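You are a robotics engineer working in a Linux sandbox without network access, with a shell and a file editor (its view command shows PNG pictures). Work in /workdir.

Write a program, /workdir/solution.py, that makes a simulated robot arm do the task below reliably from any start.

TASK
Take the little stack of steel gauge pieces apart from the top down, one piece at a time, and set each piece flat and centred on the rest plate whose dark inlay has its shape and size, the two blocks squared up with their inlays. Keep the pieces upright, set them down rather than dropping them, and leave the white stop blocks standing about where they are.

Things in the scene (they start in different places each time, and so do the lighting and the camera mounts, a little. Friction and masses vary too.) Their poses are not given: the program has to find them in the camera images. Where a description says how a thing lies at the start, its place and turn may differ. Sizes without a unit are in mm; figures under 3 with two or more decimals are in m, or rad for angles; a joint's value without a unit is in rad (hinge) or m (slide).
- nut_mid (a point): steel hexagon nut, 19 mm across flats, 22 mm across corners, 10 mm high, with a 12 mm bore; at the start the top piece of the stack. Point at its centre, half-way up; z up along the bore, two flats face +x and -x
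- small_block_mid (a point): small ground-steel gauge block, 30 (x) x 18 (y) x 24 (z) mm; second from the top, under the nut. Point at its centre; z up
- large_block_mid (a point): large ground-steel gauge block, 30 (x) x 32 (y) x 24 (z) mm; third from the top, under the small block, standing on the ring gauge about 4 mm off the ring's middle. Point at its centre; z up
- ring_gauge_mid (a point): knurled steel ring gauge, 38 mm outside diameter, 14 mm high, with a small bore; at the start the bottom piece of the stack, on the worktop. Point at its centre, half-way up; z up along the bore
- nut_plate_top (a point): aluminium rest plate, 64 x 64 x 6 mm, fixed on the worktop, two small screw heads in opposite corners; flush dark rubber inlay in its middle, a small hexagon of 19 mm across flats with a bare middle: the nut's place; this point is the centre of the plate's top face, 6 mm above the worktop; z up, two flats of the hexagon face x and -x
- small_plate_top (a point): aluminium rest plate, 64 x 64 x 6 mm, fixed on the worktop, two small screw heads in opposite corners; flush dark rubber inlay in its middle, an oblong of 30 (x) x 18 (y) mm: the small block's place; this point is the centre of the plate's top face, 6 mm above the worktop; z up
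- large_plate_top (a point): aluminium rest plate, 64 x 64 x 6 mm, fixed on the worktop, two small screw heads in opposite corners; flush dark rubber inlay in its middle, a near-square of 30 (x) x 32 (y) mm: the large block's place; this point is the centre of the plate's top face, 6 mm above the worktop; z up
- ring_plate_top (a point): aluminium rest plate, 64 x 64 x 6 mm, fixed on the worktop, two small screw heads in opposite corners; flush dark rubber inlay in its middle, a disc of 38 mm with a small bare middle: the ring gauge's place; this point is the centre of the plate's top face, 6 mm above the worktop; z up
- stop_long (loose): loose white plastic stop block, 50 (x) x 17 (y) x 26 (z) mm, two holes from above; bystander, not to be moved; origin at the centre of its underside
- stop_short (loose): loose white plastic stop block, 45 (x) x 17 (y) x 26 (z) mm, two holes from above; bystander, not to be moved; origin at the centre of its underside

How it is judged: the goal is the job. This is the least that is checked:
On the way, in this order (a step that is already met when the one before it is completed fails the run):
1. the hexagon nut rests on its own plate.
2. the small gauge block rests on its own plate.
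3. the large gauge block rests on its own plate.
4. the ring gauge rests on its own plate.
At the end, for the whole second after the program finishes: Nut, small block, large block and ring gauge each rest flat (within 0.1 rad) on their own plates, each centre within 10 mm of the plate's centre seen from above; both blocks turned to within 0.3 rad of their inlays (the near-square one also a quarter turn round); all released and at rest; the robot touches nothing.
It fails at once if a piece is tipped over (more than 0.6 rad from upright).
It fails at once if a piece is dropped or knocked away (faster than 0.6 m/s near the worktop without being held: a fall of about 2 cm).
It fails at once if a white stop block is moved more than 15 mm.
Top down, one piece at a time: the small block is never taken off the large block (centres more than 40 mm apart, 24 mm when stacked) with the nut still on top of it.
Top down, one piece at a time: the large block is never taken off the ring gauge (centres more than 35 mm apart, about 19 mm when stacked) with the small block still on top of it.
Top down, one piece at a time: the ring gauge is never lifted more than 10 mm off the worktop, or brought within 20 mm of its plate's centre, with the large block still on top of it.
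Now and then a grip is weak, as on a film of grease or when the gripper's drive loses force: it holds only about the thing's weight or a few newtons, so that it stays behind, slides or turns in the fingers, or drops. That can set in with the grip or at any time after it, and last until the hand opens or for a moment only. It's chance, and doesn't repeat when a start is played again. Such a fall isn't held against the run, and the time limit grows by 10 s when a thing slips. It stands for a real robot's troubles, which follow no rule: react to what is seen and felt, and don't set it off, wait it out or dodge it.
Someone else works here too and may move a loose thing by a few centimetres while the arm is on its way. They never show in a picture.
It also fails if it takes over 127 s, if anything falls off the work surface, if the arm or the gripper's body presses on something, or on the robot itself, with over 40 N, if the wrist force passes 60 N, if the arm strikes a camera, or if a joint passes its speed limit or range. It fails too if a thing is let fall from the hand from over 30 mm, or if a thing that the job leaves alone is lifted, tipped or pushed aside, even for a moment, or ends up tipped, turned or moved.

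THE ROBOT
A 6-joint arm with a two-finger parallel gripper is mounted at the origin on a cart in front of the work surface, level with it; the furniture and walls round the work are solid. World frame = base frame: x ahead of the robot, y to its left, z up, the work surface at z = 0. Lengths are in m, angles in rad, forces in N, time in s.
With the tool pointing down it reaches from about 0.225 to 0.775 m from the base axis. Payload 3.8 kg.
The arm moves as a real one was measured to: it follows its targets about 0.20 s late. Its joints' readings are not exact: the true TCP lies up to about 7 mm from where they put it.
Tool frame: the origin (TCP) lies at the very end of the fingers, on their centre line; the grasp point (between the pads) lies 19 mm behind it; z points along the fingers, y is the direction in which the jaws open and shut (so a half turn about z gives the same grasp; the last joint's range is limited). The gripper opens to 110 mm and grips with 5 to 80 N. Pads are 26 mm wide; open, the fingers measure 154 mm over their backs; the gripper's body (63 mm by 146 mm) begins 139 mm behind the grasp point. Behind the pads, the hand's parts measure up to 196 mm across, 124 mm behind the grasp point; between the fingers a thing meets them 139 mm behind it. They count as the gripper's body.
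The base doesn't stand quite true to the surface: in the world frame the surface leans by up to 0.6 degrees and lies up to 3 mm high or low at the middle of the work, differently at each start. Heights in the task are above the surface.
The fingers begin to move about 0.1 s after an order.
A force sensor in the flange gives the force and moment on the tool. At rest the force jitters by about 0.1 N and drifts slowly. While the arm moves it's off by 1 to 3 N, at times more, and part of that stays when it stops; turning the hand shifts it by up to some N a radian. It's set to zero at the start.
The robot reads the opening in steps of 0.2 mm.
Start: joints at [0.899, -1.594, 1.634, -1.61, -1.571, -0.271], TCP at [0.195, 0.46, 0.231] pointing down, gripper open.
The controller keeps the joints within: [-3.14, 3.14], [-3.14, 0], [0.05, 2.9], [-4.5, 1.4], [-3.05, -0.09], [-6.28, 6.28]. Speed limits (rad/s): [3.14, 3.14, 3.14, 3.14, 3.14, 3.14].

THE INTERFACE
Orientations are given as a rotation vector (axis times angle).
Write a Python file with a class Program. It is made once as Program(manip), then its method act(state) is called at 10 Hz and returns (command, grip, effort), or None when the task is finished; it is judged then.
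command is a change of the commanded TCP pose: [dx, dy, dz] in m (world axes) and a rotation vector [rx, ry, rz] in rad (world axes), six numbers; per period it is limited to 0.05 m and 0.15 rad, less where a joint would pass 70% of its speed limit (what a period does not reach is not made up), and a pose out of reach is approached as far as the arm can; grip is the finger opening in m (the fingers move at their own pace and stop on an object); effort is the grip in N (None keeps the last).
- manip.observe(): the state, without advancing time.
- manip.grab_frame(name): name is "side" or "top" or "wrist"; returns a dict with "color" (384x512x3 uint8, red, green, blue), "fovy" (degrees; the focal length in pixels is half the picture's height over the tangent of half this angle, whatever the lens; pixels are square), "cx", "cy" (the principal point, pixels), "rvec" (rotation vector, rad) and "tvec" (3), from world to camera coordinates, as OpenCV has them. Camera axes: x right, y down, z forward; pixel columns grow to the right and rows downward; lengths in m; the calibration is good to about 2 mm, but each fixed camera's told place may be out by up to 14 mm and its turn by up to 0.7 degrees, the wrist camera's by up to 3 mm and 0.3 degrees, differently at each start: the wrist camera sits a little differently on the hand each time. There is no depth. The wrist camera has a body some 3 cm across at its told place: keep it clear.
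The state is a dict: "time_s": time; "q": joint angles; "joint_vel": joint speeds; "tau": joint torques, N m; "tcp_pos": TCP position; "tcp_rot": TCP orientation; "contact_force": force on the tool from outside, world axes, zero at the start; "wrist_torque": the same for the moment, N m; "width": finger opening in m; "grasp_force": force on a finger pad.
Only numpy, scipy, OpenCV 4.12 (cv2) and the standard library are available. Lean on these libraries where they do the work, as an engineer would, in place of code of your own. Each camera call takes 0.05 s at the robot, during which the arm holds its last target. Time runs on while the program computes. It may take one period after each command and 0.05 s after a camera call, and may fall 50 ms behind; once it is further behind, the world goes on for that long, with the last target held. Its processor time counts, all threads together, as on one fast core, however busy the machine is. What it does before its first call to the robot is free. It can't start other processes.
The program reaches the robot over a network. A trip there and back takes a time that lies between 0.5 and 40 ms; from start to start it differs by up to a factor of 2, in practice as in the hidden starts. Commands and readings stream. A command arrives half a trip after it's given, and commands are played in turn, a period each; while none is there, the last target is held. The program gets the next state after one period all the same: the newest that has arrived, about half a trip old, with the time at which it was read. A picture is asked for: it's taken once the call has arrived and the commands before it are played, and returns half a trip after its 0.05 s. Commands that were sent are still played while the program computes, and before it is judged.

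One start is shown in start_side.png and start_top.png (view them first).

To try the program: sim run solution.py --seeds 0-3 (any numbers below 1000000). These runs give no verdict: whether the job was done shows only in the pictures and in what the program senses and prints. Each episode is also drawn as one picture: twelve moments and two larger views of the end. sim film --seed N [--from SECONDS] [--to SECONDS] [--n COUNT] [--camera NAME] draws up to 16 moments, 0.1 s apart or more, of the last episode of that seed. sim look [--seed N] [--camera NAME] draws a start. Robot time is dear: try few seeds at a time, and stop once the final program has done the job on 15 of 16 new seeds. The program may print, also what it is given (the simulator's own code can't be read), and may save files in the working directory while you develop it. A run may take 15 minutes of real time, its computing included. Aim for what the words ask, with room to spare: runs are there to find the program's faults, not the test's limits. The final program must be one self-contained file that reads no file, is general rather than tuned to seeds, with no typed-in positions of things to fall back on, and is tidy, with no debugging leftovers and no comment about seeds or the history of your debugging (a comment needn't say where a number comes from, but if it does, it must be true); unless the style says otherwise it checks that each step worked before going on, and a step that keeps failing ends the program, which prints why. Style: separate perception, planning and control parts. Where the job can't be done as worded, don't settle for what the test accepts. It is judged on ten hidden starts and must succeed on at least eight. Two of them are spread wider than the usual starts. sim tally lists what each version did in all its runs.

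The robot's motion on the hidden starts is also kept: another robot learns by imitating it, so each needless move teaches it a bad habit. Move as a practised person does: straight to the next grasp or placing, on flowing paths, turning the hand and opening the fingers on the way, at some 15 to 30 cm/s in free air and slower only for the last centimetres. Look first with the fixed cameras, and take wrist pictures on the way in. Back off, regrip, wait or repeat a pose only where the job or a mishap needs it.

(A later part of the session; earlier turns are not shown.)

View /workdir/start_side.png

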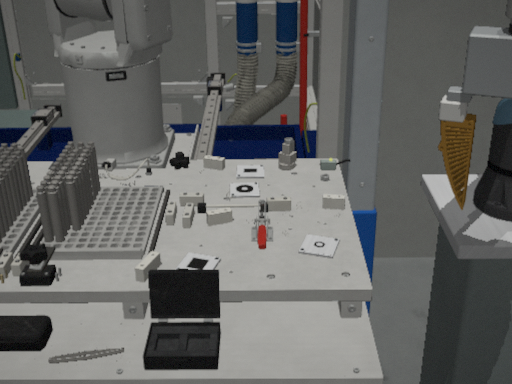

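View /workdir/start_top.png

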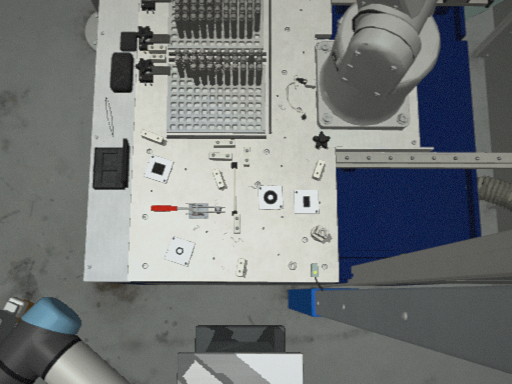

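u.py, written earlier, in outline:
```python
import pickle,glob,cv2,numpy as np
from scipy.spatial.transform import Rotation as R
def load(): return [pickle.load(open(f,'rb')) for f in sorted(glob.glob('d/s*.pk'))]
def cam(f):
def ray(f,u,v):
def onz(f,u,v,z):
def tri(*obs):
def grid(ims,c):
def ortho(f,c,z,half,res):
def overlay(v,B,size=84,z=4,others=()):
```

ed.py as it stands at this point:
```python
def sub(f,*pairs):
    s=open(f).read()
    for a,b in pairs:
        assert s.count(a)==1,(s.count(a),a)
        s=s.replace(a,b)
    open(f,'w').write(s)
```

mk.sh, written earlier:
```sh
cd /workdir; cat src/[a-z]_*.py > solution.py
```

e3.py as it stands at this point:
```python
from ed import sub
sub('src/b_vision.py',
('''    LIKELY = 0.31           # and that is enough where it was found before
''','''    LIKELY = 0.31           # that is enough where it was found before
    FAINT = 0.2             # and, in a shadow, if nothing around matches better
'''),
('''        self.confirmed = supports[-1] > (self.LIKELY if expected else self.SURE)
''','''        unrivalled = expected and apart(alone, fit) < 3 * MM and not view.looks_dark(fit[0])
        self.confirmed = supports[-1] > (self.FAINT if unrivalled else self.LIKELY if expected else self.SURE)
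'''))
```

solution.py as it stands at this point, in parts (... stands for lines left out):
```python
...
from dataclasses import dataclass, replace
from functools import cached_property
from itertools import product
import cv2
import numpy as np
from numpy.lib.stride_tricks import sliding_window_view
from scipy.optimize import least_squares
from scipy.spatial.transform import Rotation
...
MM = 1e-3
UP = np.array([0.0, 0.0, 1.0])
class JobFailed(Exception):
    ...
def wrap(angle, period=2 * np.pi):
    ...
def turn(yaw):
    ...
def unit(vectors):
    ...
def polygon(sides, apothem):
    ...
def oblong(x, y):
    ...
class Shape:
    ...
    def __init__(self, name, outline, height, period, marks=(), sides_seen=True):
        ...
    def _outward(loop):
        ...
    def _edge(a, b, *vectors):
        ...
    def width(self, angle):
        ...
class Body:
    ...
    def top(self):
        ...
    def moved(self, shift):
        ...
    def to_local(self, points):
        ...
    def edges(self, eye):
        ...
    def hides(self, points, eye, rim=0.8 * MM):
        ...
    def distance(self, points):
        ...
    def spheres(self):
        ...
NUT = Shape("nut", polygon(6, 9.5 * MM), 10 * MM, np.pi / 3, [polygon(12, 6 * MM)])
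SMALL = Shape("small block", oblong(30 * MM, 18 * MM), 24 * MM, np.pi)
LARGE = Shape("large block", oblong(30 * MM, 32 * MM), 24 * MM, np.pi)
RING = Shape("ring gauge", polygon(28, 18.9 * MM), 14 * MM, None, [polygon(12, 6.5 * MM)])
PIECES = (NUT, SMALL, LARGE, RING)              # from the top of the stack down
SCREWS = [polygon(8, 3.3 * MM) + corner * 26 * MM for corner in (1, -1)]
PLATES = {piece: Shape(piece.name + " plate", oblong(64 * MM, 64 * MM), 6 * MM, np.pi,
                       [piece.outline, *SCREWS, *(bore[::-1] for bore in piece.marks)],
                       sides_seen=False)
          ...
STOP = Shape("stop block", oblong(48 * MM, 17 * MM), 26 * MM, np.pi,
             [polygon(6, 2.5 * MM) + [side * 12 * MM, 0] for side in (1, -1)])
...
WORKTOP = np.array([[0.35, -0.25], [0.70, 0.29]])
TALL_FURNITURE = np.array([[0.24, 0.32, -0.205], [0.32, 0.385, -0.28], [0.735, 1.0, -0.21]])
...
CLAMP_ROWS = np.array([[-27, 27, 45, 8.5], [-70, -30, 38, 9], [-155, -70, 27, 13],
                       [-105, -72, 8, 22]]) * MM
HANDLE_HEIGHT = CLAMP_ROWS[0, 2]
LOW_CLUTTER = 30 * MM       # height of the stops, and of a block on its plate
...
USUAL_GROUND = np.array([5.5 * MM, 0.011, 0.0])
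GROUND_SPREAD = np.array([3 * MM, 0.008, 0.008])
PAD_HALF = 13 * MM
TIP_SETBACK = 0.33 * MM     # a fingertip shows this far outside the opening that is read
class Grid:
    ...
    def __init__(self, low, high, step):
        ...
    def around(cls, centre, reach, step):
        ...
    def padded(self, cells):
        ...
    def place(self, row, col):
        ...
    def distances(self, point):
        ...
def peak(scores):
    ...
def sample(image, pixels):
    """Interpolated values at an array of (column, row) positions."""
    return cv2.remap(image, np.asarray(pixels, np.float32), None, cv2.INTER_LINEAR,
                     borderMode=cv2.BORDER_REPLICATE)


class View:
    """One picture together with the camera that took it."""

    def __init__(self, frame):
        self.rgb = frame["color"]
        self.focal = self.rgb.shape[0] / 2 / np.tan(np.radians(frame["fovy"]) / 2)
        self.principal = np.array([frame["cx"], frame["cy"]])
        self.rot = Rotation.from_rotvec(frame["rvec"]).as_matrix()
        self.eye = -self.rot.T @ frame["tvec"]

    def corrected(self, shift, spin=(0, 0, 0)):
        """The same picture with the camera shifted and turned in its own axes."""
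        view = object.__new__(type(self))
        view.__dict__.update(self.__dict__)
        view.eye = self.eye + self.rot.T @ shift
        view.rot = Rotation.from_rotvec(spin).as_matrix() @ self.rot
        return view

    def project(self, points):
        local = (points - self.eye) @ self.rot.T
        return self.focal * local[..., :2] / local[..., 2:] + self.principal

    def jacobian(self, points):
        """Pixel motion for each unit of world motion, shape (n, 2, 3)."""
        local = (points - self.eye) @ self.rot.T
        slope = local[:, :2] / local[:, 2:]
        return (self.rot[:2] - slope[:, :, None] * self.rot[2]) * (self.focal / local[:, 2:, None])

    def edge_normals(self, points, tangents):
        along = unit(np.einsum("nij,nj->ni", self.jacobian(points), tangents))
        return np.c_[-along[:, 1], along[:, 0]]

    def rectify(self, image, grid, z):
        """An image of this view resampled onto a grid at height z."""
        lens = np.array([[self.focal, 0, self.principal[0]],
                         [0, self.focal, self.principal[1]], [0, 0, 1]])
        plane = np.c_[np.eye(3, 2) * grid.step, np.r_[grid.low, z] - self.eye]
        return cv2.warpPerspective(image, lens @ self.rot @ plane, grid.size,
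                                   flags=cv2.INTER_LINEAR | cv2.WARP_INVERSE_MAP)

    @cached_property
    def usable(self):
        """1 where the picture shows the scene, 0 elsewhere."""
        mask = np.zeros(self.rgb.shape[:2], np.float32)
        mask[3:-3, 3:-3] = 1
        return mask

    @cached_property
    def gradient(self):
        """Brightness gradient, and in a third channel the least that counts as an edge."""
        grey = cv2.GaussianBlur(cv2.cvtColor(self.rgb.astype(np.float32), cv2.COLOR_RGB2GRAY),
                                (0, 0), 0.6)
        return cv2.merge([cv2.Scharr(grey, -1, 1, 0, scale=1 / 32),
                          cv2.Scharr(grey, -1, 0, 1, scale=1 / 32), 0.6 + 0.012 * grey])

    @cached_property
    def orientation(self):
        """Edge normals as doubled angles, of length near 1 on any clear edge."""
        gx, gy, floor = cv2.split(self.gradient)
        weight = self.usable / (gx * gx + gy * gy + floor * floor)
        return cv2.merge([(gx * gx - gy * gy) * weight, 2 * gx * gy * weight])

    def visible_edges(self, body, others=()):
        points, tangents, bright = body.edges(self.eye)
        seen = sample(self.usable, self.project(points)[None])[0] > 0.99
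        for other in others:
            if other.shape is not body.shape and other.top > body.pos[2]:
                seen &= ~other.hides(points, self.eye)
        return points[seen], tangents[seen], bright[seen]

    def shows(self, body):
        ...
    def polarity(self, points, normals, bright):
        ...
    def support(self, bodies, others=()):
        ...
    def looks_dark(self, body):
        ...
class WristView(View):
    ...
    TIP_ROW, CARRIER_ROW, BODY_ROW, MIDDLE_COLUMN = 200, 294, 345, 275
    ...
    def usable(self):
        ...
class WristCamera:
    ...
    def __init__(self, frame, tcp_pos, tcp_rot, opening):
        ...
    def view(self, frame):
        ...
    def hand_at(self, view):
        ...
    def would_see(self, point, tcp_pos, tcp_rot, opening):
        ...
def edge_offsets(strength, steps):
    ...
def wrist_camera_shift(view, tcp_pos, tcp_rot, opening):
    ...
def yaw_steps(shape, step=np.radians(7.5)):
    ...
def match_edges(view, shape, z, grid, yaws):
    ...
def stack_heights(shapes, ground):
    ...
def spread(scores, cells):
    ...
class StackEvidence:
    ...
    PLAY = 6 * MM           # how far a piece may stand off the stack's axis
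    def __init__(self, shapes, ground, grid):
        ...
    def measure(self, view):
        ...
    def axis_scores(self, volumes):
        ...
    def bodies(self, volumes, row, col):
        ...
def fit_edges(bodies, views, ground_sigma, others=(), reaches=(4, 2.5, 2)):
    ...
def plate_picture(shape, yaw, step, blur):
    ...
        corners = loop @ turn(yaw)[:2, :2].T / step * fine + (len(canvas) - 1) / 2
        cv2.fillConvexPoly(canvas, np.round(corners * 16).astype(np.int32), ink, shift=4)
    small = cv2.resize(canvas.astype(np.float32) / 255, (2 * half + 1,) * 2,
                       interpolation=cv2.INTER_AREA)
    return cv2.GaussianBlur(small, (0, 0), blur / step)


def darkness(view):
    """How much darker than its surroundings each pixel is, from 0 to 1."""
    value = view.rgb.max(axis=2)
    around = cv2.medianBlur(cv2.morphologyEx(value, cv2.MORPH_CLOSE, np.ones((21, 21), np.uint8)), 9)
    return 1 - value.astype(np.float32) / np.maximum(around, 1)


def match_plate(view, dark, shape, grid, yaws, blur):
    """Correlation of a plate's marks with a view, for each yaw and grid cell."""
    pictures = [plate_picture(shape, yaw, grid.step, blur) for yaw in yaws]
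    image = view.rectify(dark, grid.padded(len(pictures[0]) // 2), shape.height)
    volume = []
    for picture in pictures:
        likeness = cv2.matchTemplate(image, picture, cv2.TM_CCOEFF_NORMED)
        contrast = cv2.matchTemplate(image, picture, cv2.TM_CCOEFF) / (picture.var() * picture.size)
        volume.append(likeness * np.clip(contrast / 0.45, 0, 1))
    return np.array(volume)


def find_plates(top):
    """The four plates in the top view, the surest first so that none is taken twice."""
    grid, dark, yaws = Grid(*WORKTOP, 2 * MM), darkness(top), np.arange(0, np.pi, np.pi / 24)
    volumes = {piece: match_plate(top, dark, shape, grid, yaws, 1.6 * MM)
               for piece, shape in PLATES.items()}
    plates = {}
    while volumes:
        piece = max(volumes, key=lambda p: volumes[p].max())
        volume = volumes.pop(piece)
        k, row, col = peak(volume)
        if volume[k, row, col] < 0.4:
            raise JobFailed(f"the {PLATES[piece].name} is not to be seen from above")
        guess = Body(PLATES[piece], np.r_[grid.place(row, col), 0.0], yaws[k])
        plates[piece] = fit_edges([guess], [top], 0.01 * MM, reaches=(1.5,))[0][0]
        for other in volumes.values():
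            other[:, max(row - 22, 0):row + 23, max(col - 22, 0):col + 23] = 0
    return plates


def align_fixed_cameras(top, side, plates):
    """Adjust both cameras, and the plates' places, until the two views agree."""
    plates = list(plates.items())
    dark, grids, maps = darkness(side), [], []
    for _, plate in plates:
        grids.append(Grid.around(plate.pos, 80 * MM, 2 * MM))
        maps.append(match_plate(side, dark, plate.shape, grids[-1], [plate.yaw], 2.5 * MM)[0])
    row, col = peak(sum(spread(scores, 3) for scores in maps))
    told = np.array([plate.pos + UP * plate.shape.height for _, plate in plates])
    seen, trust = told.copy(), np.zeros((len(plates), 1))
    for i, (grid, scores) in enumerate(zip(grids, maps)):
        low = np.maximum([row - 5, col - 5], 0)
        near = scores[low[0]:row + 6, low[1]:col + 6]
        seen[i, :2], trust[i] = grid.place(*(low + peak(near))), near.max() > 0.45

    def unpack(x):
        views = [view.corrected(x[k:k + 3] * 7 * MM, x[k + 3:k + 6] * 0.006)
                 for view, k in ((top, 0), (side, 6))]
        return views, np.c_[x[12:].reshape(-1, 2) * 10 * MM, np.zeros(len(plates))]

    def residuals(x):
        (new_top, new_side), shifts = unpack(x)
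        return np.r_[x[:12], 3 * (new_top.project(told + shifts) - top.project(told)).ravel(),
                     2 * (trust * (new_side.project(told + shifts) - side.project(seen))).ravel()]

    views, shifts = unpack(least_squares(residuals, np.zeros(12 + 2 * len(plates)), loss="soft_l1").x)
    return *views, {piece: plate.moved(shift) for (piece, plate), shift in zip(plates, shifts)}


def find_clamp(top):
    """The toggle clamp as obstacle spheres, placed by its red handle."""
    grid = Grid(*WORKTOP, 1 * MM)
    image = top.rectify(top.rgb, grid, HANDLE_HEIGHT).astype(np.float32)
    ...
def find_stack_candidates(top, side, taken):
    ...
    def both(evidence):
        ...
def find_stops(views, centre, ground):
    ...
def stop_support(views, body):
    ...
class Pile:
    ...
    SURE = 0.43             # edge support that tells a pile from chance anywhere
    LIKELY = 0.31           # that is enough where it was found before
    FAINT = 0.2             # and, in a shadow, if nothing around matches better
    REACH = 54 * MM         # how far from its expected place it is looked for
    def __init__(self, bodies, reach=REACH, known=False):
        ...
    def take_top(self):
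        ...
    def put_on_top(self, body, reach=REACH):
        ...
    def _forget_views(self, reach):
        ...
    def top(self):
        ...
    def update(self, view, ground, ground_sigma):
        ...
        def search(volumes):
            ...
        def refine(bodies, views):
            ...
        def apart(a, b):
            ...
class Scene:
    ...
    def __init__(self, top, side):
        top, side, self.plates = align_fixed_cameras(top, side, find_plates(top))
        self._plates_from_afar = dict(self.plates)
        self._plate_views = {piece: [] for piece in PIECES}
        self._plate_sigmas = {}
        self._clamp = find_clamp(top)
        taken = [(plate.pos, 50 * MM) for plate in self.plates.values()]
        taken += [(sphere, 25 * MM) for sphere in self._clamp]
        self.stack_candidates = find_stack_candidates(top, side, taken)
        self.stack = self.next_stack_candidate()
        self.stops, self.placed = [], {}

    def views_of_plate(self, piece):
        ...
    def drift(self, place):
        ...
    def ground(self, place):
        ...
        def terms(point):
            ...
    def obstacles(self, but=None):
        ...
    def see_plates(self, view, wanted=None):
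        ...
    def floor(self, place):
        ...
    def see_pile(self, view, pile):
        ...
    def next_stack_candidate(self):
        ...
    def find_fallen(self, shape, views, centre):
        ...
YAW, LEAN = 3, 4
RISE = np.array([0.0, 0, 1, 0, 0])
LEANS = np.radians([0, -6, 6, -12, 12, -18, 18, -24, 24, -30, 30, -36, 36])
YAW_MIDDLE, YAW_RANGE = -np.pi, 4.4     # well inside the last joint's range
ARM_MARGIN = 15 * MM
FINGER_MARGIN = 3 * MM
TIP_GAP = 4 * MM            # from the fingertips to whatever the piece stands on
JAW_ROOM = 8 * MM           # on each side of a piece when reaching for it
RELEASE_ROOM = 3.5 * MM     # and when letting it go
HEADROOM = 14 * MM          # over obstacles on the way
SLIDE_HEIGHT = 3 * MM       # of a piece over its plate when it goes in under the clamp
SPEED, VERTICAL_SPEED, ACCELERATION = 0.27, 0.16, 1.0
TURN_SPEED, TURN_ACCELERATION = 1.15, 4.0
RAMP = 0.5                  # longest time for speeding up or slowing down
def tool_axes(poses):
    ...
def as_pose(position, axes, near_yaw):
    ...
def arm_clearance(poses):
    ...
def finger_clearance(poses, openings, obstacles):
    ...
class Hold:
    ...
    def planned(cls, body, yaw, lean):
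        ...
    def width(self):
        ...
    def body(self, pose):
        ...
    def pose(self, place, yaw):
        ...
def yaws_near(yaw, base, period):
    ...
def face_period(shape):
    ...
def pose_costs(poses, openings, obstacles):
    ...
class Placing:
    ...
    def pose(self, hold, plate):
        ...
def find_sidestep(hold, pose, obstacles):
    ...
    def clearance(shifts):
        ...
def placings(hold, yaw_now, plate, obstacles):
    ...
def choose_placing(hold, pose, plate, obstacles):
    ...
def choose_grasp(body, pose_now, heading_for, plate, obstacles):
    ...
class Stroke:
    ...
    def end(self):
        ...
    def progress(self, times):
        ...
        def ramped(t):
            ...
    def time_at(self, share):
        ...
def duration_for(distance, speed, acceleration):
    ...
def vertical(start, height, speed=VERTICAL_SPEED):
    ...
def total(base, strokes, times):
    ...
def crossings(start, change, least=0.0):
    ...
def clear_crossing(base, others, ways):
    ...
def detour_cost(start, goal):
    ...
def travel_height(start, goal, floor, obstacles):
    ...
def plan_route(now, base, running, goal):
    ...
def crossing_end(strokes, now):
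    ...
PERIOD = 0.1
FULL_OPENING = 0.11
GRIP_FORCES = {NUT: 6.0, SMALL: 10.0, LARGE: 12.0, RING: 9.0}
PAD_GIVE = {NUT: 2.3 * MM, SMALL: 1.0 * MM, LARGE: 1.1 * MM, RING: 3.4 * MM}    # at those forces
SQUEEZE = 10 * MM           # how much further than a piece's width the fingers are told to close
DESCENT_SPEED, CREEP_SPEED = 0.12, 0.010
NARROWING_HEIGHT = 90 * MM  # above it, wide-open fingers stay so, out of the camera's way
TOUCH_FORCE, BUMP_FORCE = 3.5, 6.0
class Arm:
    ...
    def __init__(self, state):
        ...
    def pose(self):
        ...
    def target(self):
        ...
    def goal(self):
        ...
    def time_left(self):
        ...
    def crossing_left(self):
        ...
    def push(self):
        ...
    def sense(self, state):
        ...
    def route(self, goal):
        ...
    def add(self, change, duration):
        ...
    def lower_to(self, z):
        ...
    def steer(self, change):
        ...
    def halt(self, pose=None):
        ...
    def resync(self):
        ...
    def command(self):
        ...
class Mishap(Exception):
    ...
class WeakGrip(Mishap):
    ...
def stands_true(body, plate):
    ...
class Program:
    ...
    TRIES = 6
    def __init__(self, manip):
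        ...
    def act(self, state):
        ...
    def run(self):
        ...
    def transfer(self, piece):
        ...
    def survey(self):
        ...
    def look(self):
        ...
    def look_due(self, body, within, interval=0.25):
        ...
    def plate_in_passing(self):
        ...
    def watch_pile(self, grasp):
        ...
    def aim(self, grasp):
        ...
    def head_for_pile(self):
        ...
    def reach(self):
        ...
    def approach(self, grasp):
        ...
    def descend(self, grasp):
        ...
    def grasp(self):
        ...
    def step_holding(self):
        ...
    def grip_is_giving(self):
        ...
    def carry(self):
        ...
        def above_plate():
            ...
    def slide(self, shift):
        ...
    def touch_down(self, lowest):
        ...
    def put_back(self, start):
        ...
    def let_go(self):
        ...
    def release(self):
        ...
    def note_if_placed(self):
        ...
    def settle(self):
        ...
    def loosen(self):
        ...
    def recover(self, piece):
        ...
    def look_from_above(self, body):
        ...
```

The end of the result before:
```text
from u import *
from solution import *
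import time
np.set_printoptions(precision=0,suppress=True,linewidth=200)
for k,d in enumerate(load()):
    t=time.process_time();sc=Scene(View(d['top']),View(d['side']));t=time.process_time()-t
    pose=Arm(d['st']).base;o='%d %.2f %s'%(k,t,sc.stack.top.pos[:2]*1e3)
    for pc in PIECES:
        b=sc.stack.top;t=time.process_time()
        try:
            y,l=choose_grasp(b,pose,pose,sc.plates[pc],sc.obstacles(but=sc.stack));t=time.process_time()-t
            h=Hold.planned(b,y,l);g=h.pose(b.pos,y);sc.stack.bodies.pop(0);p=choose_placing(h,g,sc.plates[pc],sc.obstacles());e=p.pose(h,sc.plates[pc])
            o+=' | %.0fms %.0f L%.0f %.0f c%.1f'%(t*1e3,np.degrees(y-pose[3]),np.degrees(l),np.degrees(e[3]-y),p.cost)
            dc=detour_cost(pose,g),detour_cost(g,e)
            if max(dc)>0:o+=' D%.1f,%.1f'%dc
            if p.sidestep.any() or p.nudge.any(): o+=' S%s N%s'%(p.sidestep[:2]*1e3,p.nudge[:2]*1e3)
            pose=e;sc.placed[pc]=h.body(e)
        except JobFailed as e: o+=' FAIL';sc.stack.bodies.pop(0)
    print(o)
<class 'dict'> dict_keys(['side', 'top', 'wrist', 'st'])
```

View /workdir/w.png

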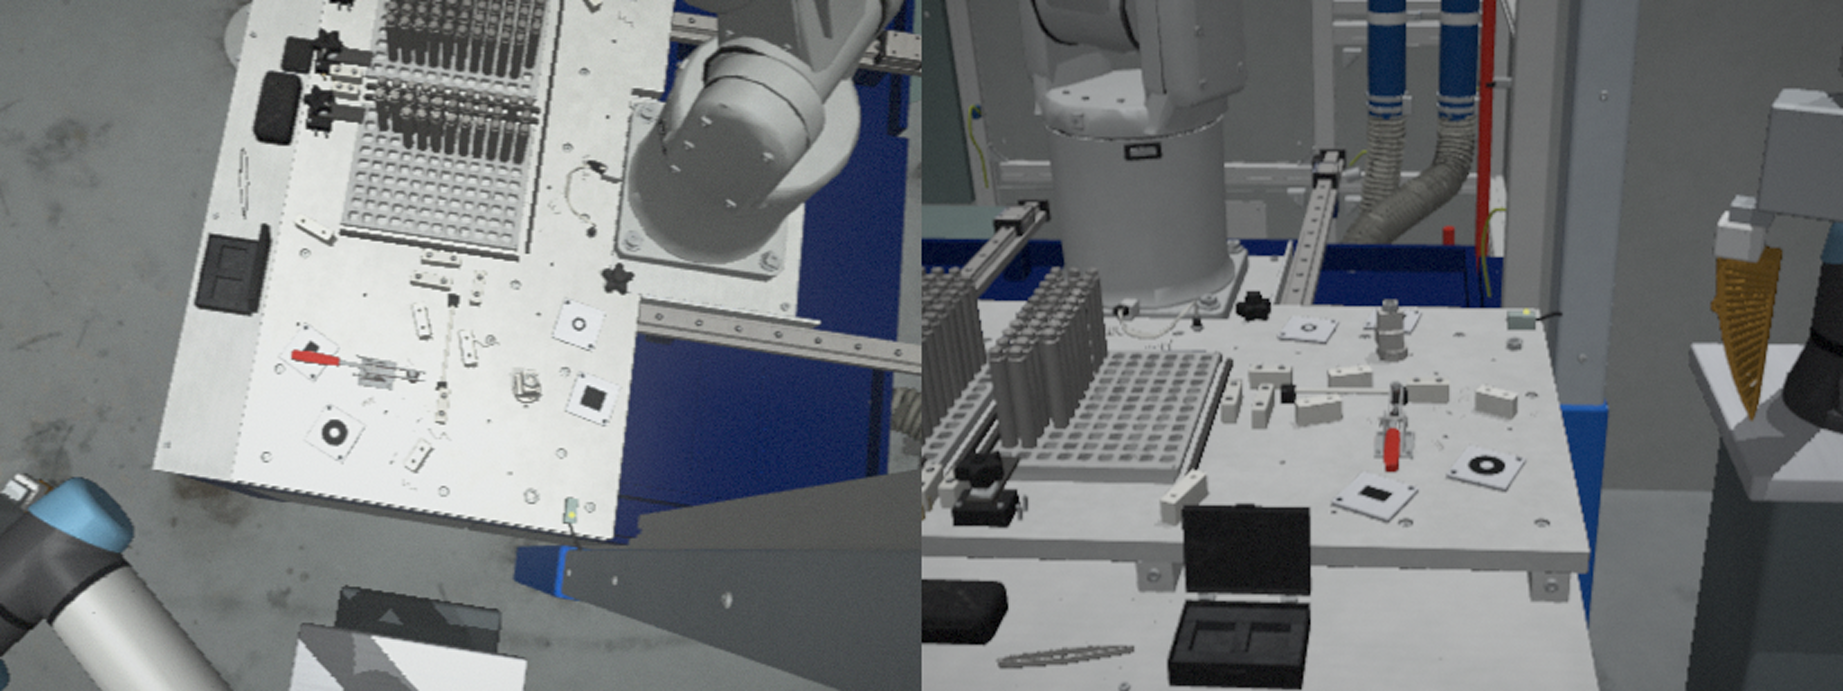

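```bash
cd /workdir; cat probe.py; ls d | head -3; python3 - <<'E'
from u import *
import os
for n in ['3137','3140','3138','3243','3242','3245','3250','3275','3284','3287','3305']:
    E=rec('_'+n);F=[e for e in E if e[0]=='frame'][:3];d={e[1]:e[2] for e in F};d['st']=E[0][1];pickle.dump(d,open('d/sy%s.pk'%n,'wb'))
E
sim run probe.py --seeds 100-139 | tail -2; ls d | wc -l
```

```text
import pickle, numpy as np, os, time
class Program:
    def __init__(s, m): s.m=m
    def act(s, st):
        d={n:s.m.grab_frame(n) for n in ("side","top","wrist")}
        d['st']=st
        k=len([f for f in os.listdir('/workdir/d') if f.startswith('s')])
        pickle.dump(d,open('/workdir/d/s%02d_%d.pk'%(k,os.getpid()),'wb'))
        print(st)
        for n in ("side","top","wrist"): print(n,{k:v for k,v in d[n].items() if k!='color'})
        return None
p02.pk
p04.pk
p11.pk
    wrist {'fovy': 58.367569228840914, 'cx': 254.26871119963084, 'cy': 190.58551322883704, 'rvec': array([-2.85795317,  0.58096475,  0.06627623]), 'tvec': array([0.01378459, 0.4576844 , 0.57067552])}
40 run
95
```

```bash
cd /workdir; cp solution.py old.py; cat > e4.py <<'E'
from ed import sub
import re
s=open('src/b_vision.py').read()
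a=s.index('def find_plates(top):');b=s.index('def align_fixed_cameras')
s=s[:a]+'''def find_plates(top, side=None):
    """The four plates as {piece: (score, body)}, the surest first so that none is taken twice.

    The side view, once aligned with the top view, shows what the clamp hides from above.
    """
    grid, yaws = Grid(*WORKTOP, 2 * MM), np.arange(0, np.pi, np.pi / 24)
    volumes = dict.fromkeys(PIECES, 0.0)
    for view, blur in [(top, 1.6 * MM)] + ([(side, 2.5 * MM)] if side else []):
        for piece, shape in PLATES.items():
            volumes[piece] += np.maximum(match_plate(view, shape, grid, yaws, blur), 0) ** 2
    plates = {}
    while volumes:
        piece = max(volumes, key=lambda p: volumes[p].max())
        volume = volumes.pop(piece)
        k, row, col = peak(volume)
        guess = Body(PLATES[piece], np.r_[grid.place(row, col), 0.0], yaws[k])
        plates[piece] = np.sqrt(volume[k, row, col]), fit_edges([guess], [top], 0.01 * MM, reaches=(1.5,))[0][0]
        for other in volumes.values():
            other[:, max(row - 22, 0):row + 23, max(col - 22, 0):col + 23] = 0
    return plates


'''+s[b:]
a=s.index('def darkness(view):');b=s.index('def match_plate')
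s=s[:a]+s[b:]
open('src/b_vision.py','w').write(s)
sub('src/b_vision.py',
('''    def visible_edges(''','''    @cached_property
    def darkness(self):
        """How much darker than its surroundings each pixel is, from 0 to 1."""
        value = self.rgb.max(axis=2)
        around = cv2.medianBlur(cv2.morphologyEx(value, cv2.MORPH_CLOSE, np.ones((21, 21), np.uint8)), 9)
        return 1 - value.astype(np.float32) / np.maximum(around, 1)

    def visible_edges('''),
('match_plate(view, dark, shape, grid, yaws, blur)','match_plate(view, shape, grid, yaws, blur)'),
('view.rectify(dark, ','view.rectify(view.darkness, '),
('''    """Adjust both cameras, and the plates' places, until the two views agree."""
    plates = list(plates.items())
    dark, grids, maps = darkness(side), [], []
    for _, plate in plates:''','''    """Both cameras adjusted until the two views agree on where the plates are."""
    grids, maps = [], []
    for plate in plates:'''),
('match_plate(side, dark, ','match_plate(side, '),
('for _, plate in plates])','for plate in plates])'),
('''    views, shifts = unpack(least_squares(residuals, np.zeros(12 + 2 * len(plates)), loss="soft_l1").x)
    return *views, {piece: plate.moved(shift) for (piece, plate), shift in zip(plates, shifts)}
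''','''    return unpack(least_squares(residuals, np.zeros(12 + 2 * len(plates)), loss="soft_l1").x)[0]
'''),
('''        top, side, self.plates = align_fixed_cameras(top, side, find_plates(top))
''','''        top, side = align_fixed_cameras(top, side, [plate for _, plate in find_plates(top).values()])
        self.plates = {}
        for piece, (score, plate) in find_plates(top, side).items():
            if score < 0.5:
                raise JobFailed(f"the {plate.shape.name} is not to be seen")
            self.plates[piece] = plate
'''))
E
python3 e4.py; sh mk.sh; cat > pl.py <<'E'
from u import *
from solution import *
import time
ims=[]
for k,d in enumerate(load()):
    top,side=View(d['top']),View(d['side']);t=time.process_time()
    A=find_plates(top);t2,s2=align_fixed_cameras(top,side,[p for _,p in A.values()]);B=find_plates(t2,s2);t=time.process_time()-t
    o='%d %.2f '%(k,t);flag=0
    for p in PIECES:
        a,b=A[p][1],B[p][1];g=Grid.around(b.pos,.004,.002)
        st,ss=[match_plate(v,b.shape,g,[b.yaw],bl).max() for v,bl in((t2,.0016),(s2,.0025))]
        e=np.linalg.norm(top.project(a.pos)-t2.project(b.pos));dy=np.degrees(wrap(a.yaw-b.yaw,np.pi))
        o+='| %.2f %.2f(%.2f %.2f) %.0f %.0f '%(A[p][0],B[p][0],st,ss,e,dy)
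        flag|=e>1.5 or abs(dy)>8 or min(st,ss)<.45
    if flag:print(o)
print(k)
E
python3 pl.py
```

```text
4 0.60 | 0.90 1.01(0.94 0.44) 0 -1 | 0.95 1.29(0.97 0.89) 0 -1 | 0.97 1.32(0.97 0.90) 0 -0 | 0.97 1.31(0.97 0.88) 0 -0 
17 0.60 | 0.85 0.84(0.69 0.62) 90 43 | 0.95 1.34(0.97 0.95) 0 0 | 0.97 1.35(0.97 0.94) 0 0 | 0.98 1.34(0.99 0.92) 0 0 
22 0.60 | 0.76 1.11(0.81 0.82) 78 -26 | 0.92 1.34(0.93 0.98) 0 -0 | 0.96 1.36(0.96 0.98) 0 -1 | 0.94 1.35(0.95 0.96) 0 -1 
28 0.58 | 0.90 0.92(0.63 0.76) 52 -16 | 0.96 1.33(0.97 0.92) 0 0 | 0.97 1.07(0.97 0.48) 0 1 | 0.97 1.34(0.98 0.94) 0 -0 
29 0.62 | 0.85 1.12(0.86 0.74) 0 81 | 0.94 1.24(0.94 0.95) 0 0 | 0.96 1.35(0.98 0.95) 0 -0 | 0.98 1.34(0.98 0.92) 0 0 
31 0.62 | 0.82 1.00(0.86 0.54) 0 0 | 0.96 1.30(0.97 0.89) 0 -0 | 0.97 1.32(0.98 0.90) 0 0 | 0.96 1.31(0.96 0.91) 0 53 
32 0.62 | 0.90 0.90(0.93 0.19) 0 -1 | 0.90 1.30(0.90 0.94) 0 -0 | 0.98 1.36(0.99 0.97) 0 0 | 0.97 1.34(0.98 0.95) 0 -2 
38 0.60 | 0.66 0.81(0.55 0.72) 75 -80 | 0.95 1.31(0.97 0.93) 0 1 | 0.96 1.36(0.97 0.96) 0 -0 | 0.97 1.33(0.97 0.93) 0 -1 
54 0.61 | 0.83 1.14(0.82 0.81) 95 -33 | 0.93 1.34(0.95 0.96) 0 -0 | 0.96 1.33(0.96 0.92) 0 0 | 0.97 1.34(0.98 0.95) 0 0 
57 0.59 | 0.89 1.24(0.92 0.83) 0 -0 | 0.96 0.97(0.98 0.19) 0 0 | 0.97 1.36(0.98 0.96) 0 -0 | 0.96 1.33(0.96 0.93) 0 1 
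59 0.60 | 0.78 1.00(0.73 0.74) 80 60 | 0.91 1.28(0.91 0.91) 0 0 | 0.93 1.33(0.93 0.97) 0 0 | 0.92 1.30(0.92 0.94) 0 0 
62 0.58 | 0.86 1.02(0.91 0.63) 0 0 | 0.64 1.06(0.55 0.93) 178 35 | 0.99 1.36(0.99 0.94) 0 -0 | 0.98 1.35(0.98 0.93) 0 -0 
80 0.58 | 0.87 1.12(0.91 0.73) 0 0 | 0.66 1.05(0.56 0.93) 66 54 | 0.96 1.04(0.98 0.40) 0 -0 | 0.97 1.37(0.98 0.96) 0 -0 
83 0.57 | 0.82 1.10(0.80 0.77) 0 81 | 0.93 1.11(0.93 0.86) 0 0 | 0.96 1.34(0.97 0.93) 0 1 | 0.95 1.31(0.96 0.90) 0 -0 
84 0.59 | 0.85 0.95(0.70 0.72) 78 -25 | 0.97 1.36(0.97 0.97) 0 -0 | 0.94 1.33(0.94 0.96) 0 -0 | 0.97 1.25(0.97 0.93) 0 25 
86
```

```bash
cd /workdir; cat > pl2.py <<'E'
from u import *
from solution import *
import sys
ims=[];D=load()
for k in map(int,sys.argv[1:]):
    d=D[k];top,side=View(d['top']),View(d['side'])
    A=find_plates(top);t2,s2=align_fixed_cameras(top,side,[p for _,p in A.values()]);B=find_plates(t2,s2)
    for v in (t2,s2):
        im=cv2.resize(v.rgb,None,fx=2,fy=2,interpolation=cv2.INTER_CUBIC)
        for p in PIECES:
            for X,col,r in((A,(255,0,0),26),(B,(0,200,0),22)):
                c=(v.project(X[p][1].pos+[0,0,.006])*2).astype(int).tolist();cv2.circle(im,c,r,col,1);cv2.putText(im,p.name[0],(c[0]+r,c[1]),0,.5,col)
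        c=(v.project(np.array([.52,.02,0]))*2).astype(int);im=cv2.getRectSubPix(im,(520,380),c.astype(float).tolist());cv2.putText(im,str(k),(5,20),0,.7,(255,0,0),2);ims.append(im)
cv2.imwrite('w.png',grid(ims,4))
E
python3 pl2.py 17 22 28 38 54 59 62 84
```

View /workdir/w.png

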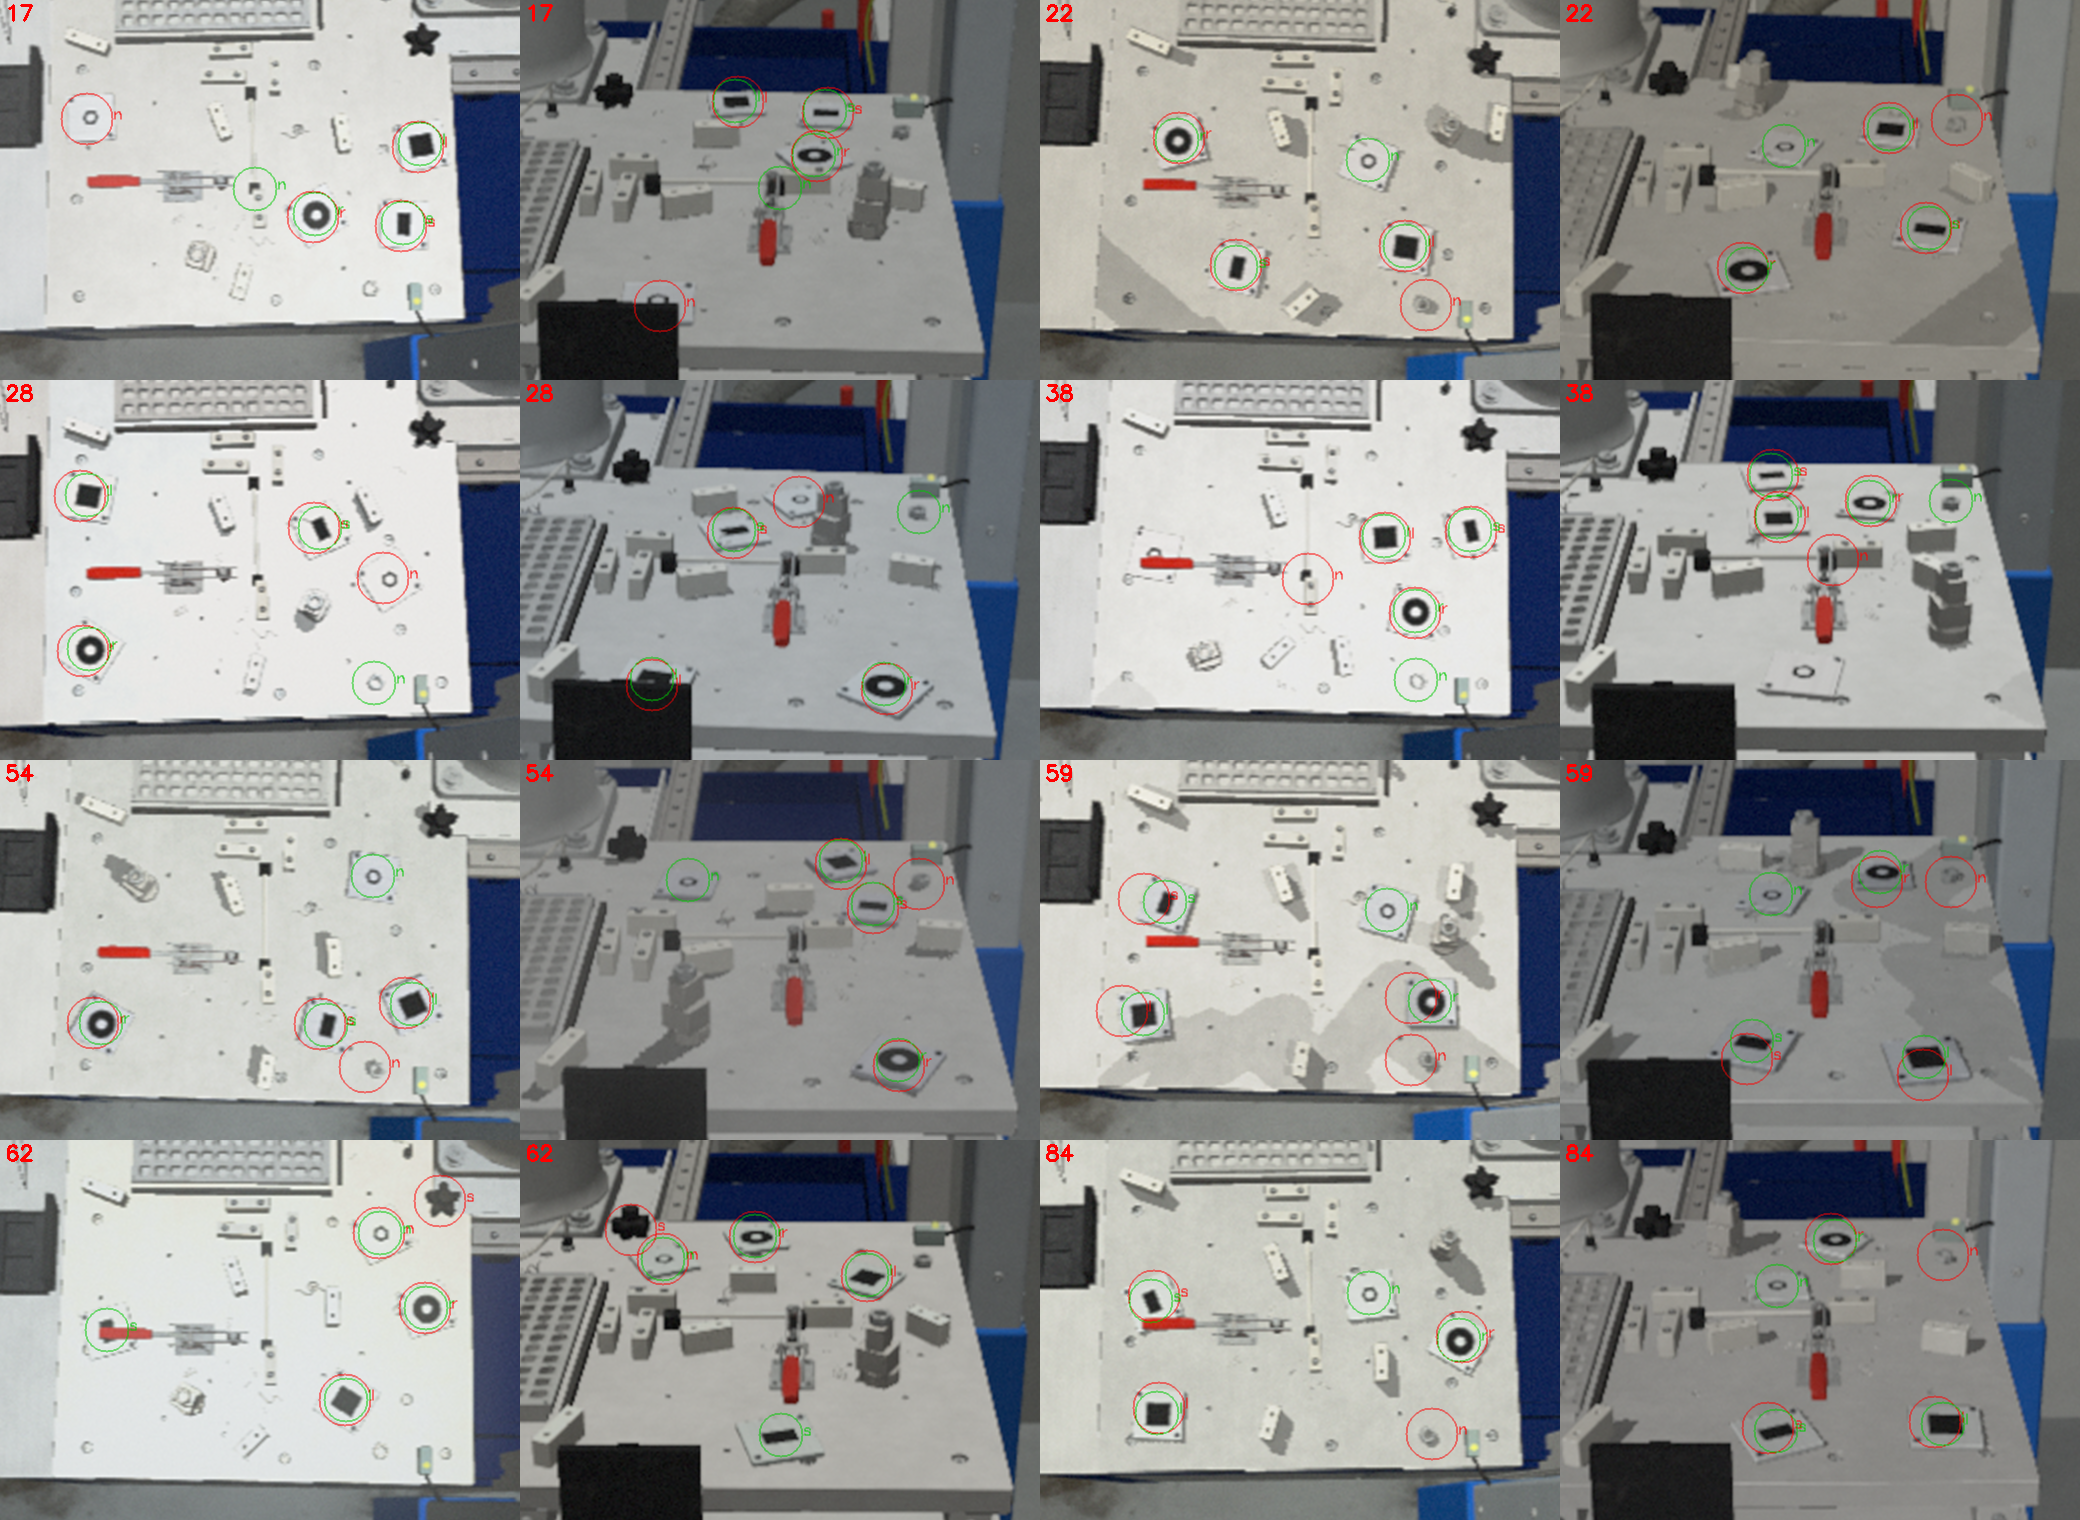

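```bash
cd /workdir; cat > pl3.py <<'E'
from u import *
from solution import *
import sys
OUT=Shape('o',oblong(.064,.064),.006,np.pi/2)
rows=[]
for k,d in enumerate(load()):
    top,side=View(d['top']),View(d['side'])
    A=find_plates(top);t2,s2=align_fixed_cameras(top,side,[p for _,p in A.values()]);B=find_plates(t2,s2)
    grid, yaws = Grid(*WORKTOP, 2 * MM), np.arange(0, np.pi, np.pi / 24)
    sh=PLATES[NUT];vt,vs=[np.maximum(match_plate(v,sh,grid,yaws,b),0) for v,b in((t2,.0016),(s2,.0025))];V=vt**2+vs**2
    for p in PIECES[1:]:V[:,grid.distances(B[p][1].pos)<.045]=0
    for j in range(5):
        i=peak(V);pl=grid.place(*i[1:]);V[:,grid.distances(pl)<.02]=0
        best=None
        G=Grid.around(pl,.003,.001);Y=np.arange(0,np.pi,np.pi/60)
        F=[]
        for v in (t2,s2):
            pts=np.array([[np.r_[pl,.006]+turn(y)@[c*.026,c*.026,0] for c in(1,-1)] for y in Y]).reshape(-1,3)
            dk=cv2.dilate(v.darkness,np.ones((3,3),'u1'))
            sc=sample(dk,v.project(pts)[None])[0].reshape(-1,2)
            e=match_edges(v,OUT,0.,G,Y).max(axis=(1,2))
            F+=[sc.min(1),e]
        F=np.array(F);y=np.argmax(F.sum(0))
        rows.append([k,j,*pl*1e3,vt[i],vs[i],*F[:,y],np.degrees(wrap(Y[y]-yaws[i[0]],np.pi))])
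np.save('rows.npy',rows)
E
python3 pl3.py; python3 - <<'E'
import numpy as np
np.set_printoptions(precision=2,suppress=True,linewidth=200)
R=np.load('/workdir/rows.npy').reshape(-1,5,11)
S=R[...,4]+R[...,5]+R[...,6:10].sum(-1)
for r,s in zip(R,S):
    o=np.argsort(-s)
    if s[o[0]]-s[o[1]]<1.0 or o[0]!=0:print(r[o[0]],'%.2f'%s[o[0]]);print('   ',r[o[1]],'%.2f'%s[o[1]])
b=np.array([r[np.argmax(s)] for r,s in zip(R,S)]);print(np.percentile(b[:,4:],[0,5,50],axis=0))
o=np.array([np.delete(r,np.argmax(s),0) for r,s in zip(R,S)]).reshape(-1,11);print(np.percentile(o[:,4:],[50,95,100],axis=0))
E
```

```text
[ 17.     2.   624.   250.     0.83   0.03   0.46   0.44   0.33   0.13   3.  ] 2.23
    [ 17.     1.   532.    72.     0.65   0.52   0.42  -0.02   0.45  -0.06   3.  ] 1.97
[  21.      2.    466.   -134.      0.69    0.46    0.48    0.55    0.35    0.6    28.5 ] 3.14
    [ 21.     1.   646.     8.     0.68   0.55   0.13   0.04   0.3    0.1   21.  ] 1.81
[  28.      1.    504.   -150.      0.91    0.09    0.52    0.47    0.27    0.45    0.  ] 2.71
    [ 28.     2.   516.    68.     0.68   0.47   0.49   0.     0.5   -0.07   3.  ] 2.08
[ 29.     1.   448.   -68.     0.79   0.54   0.43   0.47   0.42   0.48   3.  ] 3.14
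    [  29.      0.    374.   -132.      0.86    0.72    0.03    0.12    0.03    0.12   51.  ] 1.88
[  32.      0.    622.   -194.      0.89    0.15    0.41    0.39    0.28    0.5     4.5 ] 2.63
    [ 32.     3.   518.    70.     0.58   0.53   0.44  -0.03   0.37  -0.04   0.  ] 1.84
[ 38.     2.   534.   218.     0.36   0.7    0.51   0.22   0.48   0.52  -1.5 ] 2.80
    [ 38.     4.   522.    56.     0.67   0.33   0.5   -0.03   0.5   -0.06   6.  ] 1.91
[  83.      4.    594.   -186.      0.73    0.05    0.55    0.47    0.26    0.33   -1.5 ] 2.39
    [  83.      0.    374.   -130.      0.81    0.74    0.02    0.3     0.03    0.25  -51.  ] 2.16
[[ 0.36  0.03  0.37  0.22  0.03  0.13 -4.5 ]
 [ 0.71  0.45  0.41  0.32  0.25  0.36 -4.5 ]
 [ 0.87  0.69  0.48  0.46  0.36  0.56  0.  ]]
[[ 0.62  0.52  0.05  0.01  0.3   0.09  6.  ]
 [ 0.7   0.78  0.46  0.17  0.5   0.24 75.  ]
 [ 0.86  0.82  0.54  0.34  0.6   0.29 87.  ]]
```

```bash
cd /workdir; ls -t pics | head -50 | tr '\n' ' '; cat > chk.py <<'E'
from u import *
import sys,os
# where was each piece released?
for f in sorted(glob.glob('r/*.pk')):
    E=rec(os.path.basename(f));S=[e[1] for e in E if e[0]=='state'];o=[]
    for a,b in zip(S,S[1:]):
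        if a['grasp_force']>2 and b['grasp_force']<=2:o.append((b['tcp_pos']*1e3).round())
    print(f,'%.1f'%S[-1]['time_s'],o[:1])
E
python3 chk.py
```

```text
part_4_40.png film_88_47.png film_88_46.png film_88_45.png film_88_44.png film_88_43.png film_88_42.png film_88_41.png film_88_40.png film_80_38.png film_80_37.png film_80_36.png film_77_38.png film_77_37.png film_77_36.png film_74_23.png film_74_22.png film_74_21.png film_74_20.png film_74_19.png film_74_18.png film_74_17.png film_74_16.png film_74_15.png film_74_14.png film_74_13.png film_74_12.png part_3_4.png film_62_10.png film_62_9.png film_62_7.png film_62_4.png part_2_4.png part_1_4.png film_58_8.png film_58_7.png film_58_6.png film_58_5.png film_58_4.png film_58_3.png film_52_2.png film_52_1.png film_52_0.png film_49_2.png film_49_1.png film_49_0.png film_46_1.png part_0_7.png film_45_7.png film_45_5.png r/222627_2082.pk 29.3 [array([ 584., -195.,   23.])]
r/222627_2083.pk 29.9 [array([ 614., -173.,   15.])]
r/222627_2084.pk 27.0 [array([459., -82.,  14.])]
r/222744_2186.pk 27.5 [array([636., 162.,  13.])]
r/222744_2189.pk 22.0 [array([561., -53.,  83.])]
r/222744_2190.pk 26.5 [array([ 472., -124.,   15.])]
r/222744_2193.pk 32.9 [array([ 582., -163.,   19.])]
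r/222781_2223.pk 29.4 [array([576., -68.,  12.])]
r/222789_2233.pk 30.5 [array([636., 219.,  15.])]
r/223135_2487.pk 28.9 [array([ 494., -187.,   23.])]
r/223135_2490.pk 27.5 [array([ 521., -204.,   18.])]
r/223135_2491.pk 29.2 [array([575., -69.,  12.])]
r/223135_2492.pk 33.3 [array([424., -76.,  17.])]
r/223252_2628.pk 30.2 [array([ 445., -203.,   18.])]
r/223252_2630.pk 33.7 [array([433., 110.,  74.])]
r/223252_2631.pk 27.3 [array([446., 242.,  11.])]
r/223252_2632.pk 29.8 [array([413., 196.,  11.])]
r/223287_2664.pk 28.6 [array([405., 220.,  13.])]
r/223295_2672.pk 29.8 [array([410., 209.,  13.])]
r/223299_2680.pk 21.8 [array([499., 231.,  23.])]
r/223309_2688.pk 26.8 [array([615., 239.,  13.])]
r/223327_2697.pk 31.8 [array([ 376., -135.,   17.])]
r/223339_2712.pk 27.2 [array([ 523., -206.,   24.])]
r/223351_2724.pk 28.9 [array([ 487., -208.,   19.])]
r/223354_2732.pk 29.3 [array([ 370., -149.,   23.])]
r/223655_3070.pk 4.9 []
r/223655_3071.pk 4.3 []
r/223655_3073.pk 3.5 []
r/223671_3137.pk 47.0 [array([515., -43.,  11.])]
r/223671_3138.pk 45.6 [array([604., 124.,   9.])]
r/223671_3140.pk 51.4 [array([362., 118.,   8.])]
r/223764_3242.pk 29.6 [array([449., -98.,  21.])]
r/223764_3243.pk 13.8 [array([ 633., -171.,   17.])]
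r/223764_3245.pk 28.6 [array([417.,  65.,  16.])]
r/223764_3250.pk 31.4 [array([444., 192.,  15.])]
r/223800_3275.pk 29.1 [array([ 372., -135.,   19.])]
r/223815_3284.pk 36.3 [array([ 366., -145.,   24.])]
r/223816_3287.pk 29.2 [array([478., -83.,  17.])]
r/223840_3305.pk 26.9 [array([450., 213.,  14.])]
```

View /workdir/pics/film_88_44.png

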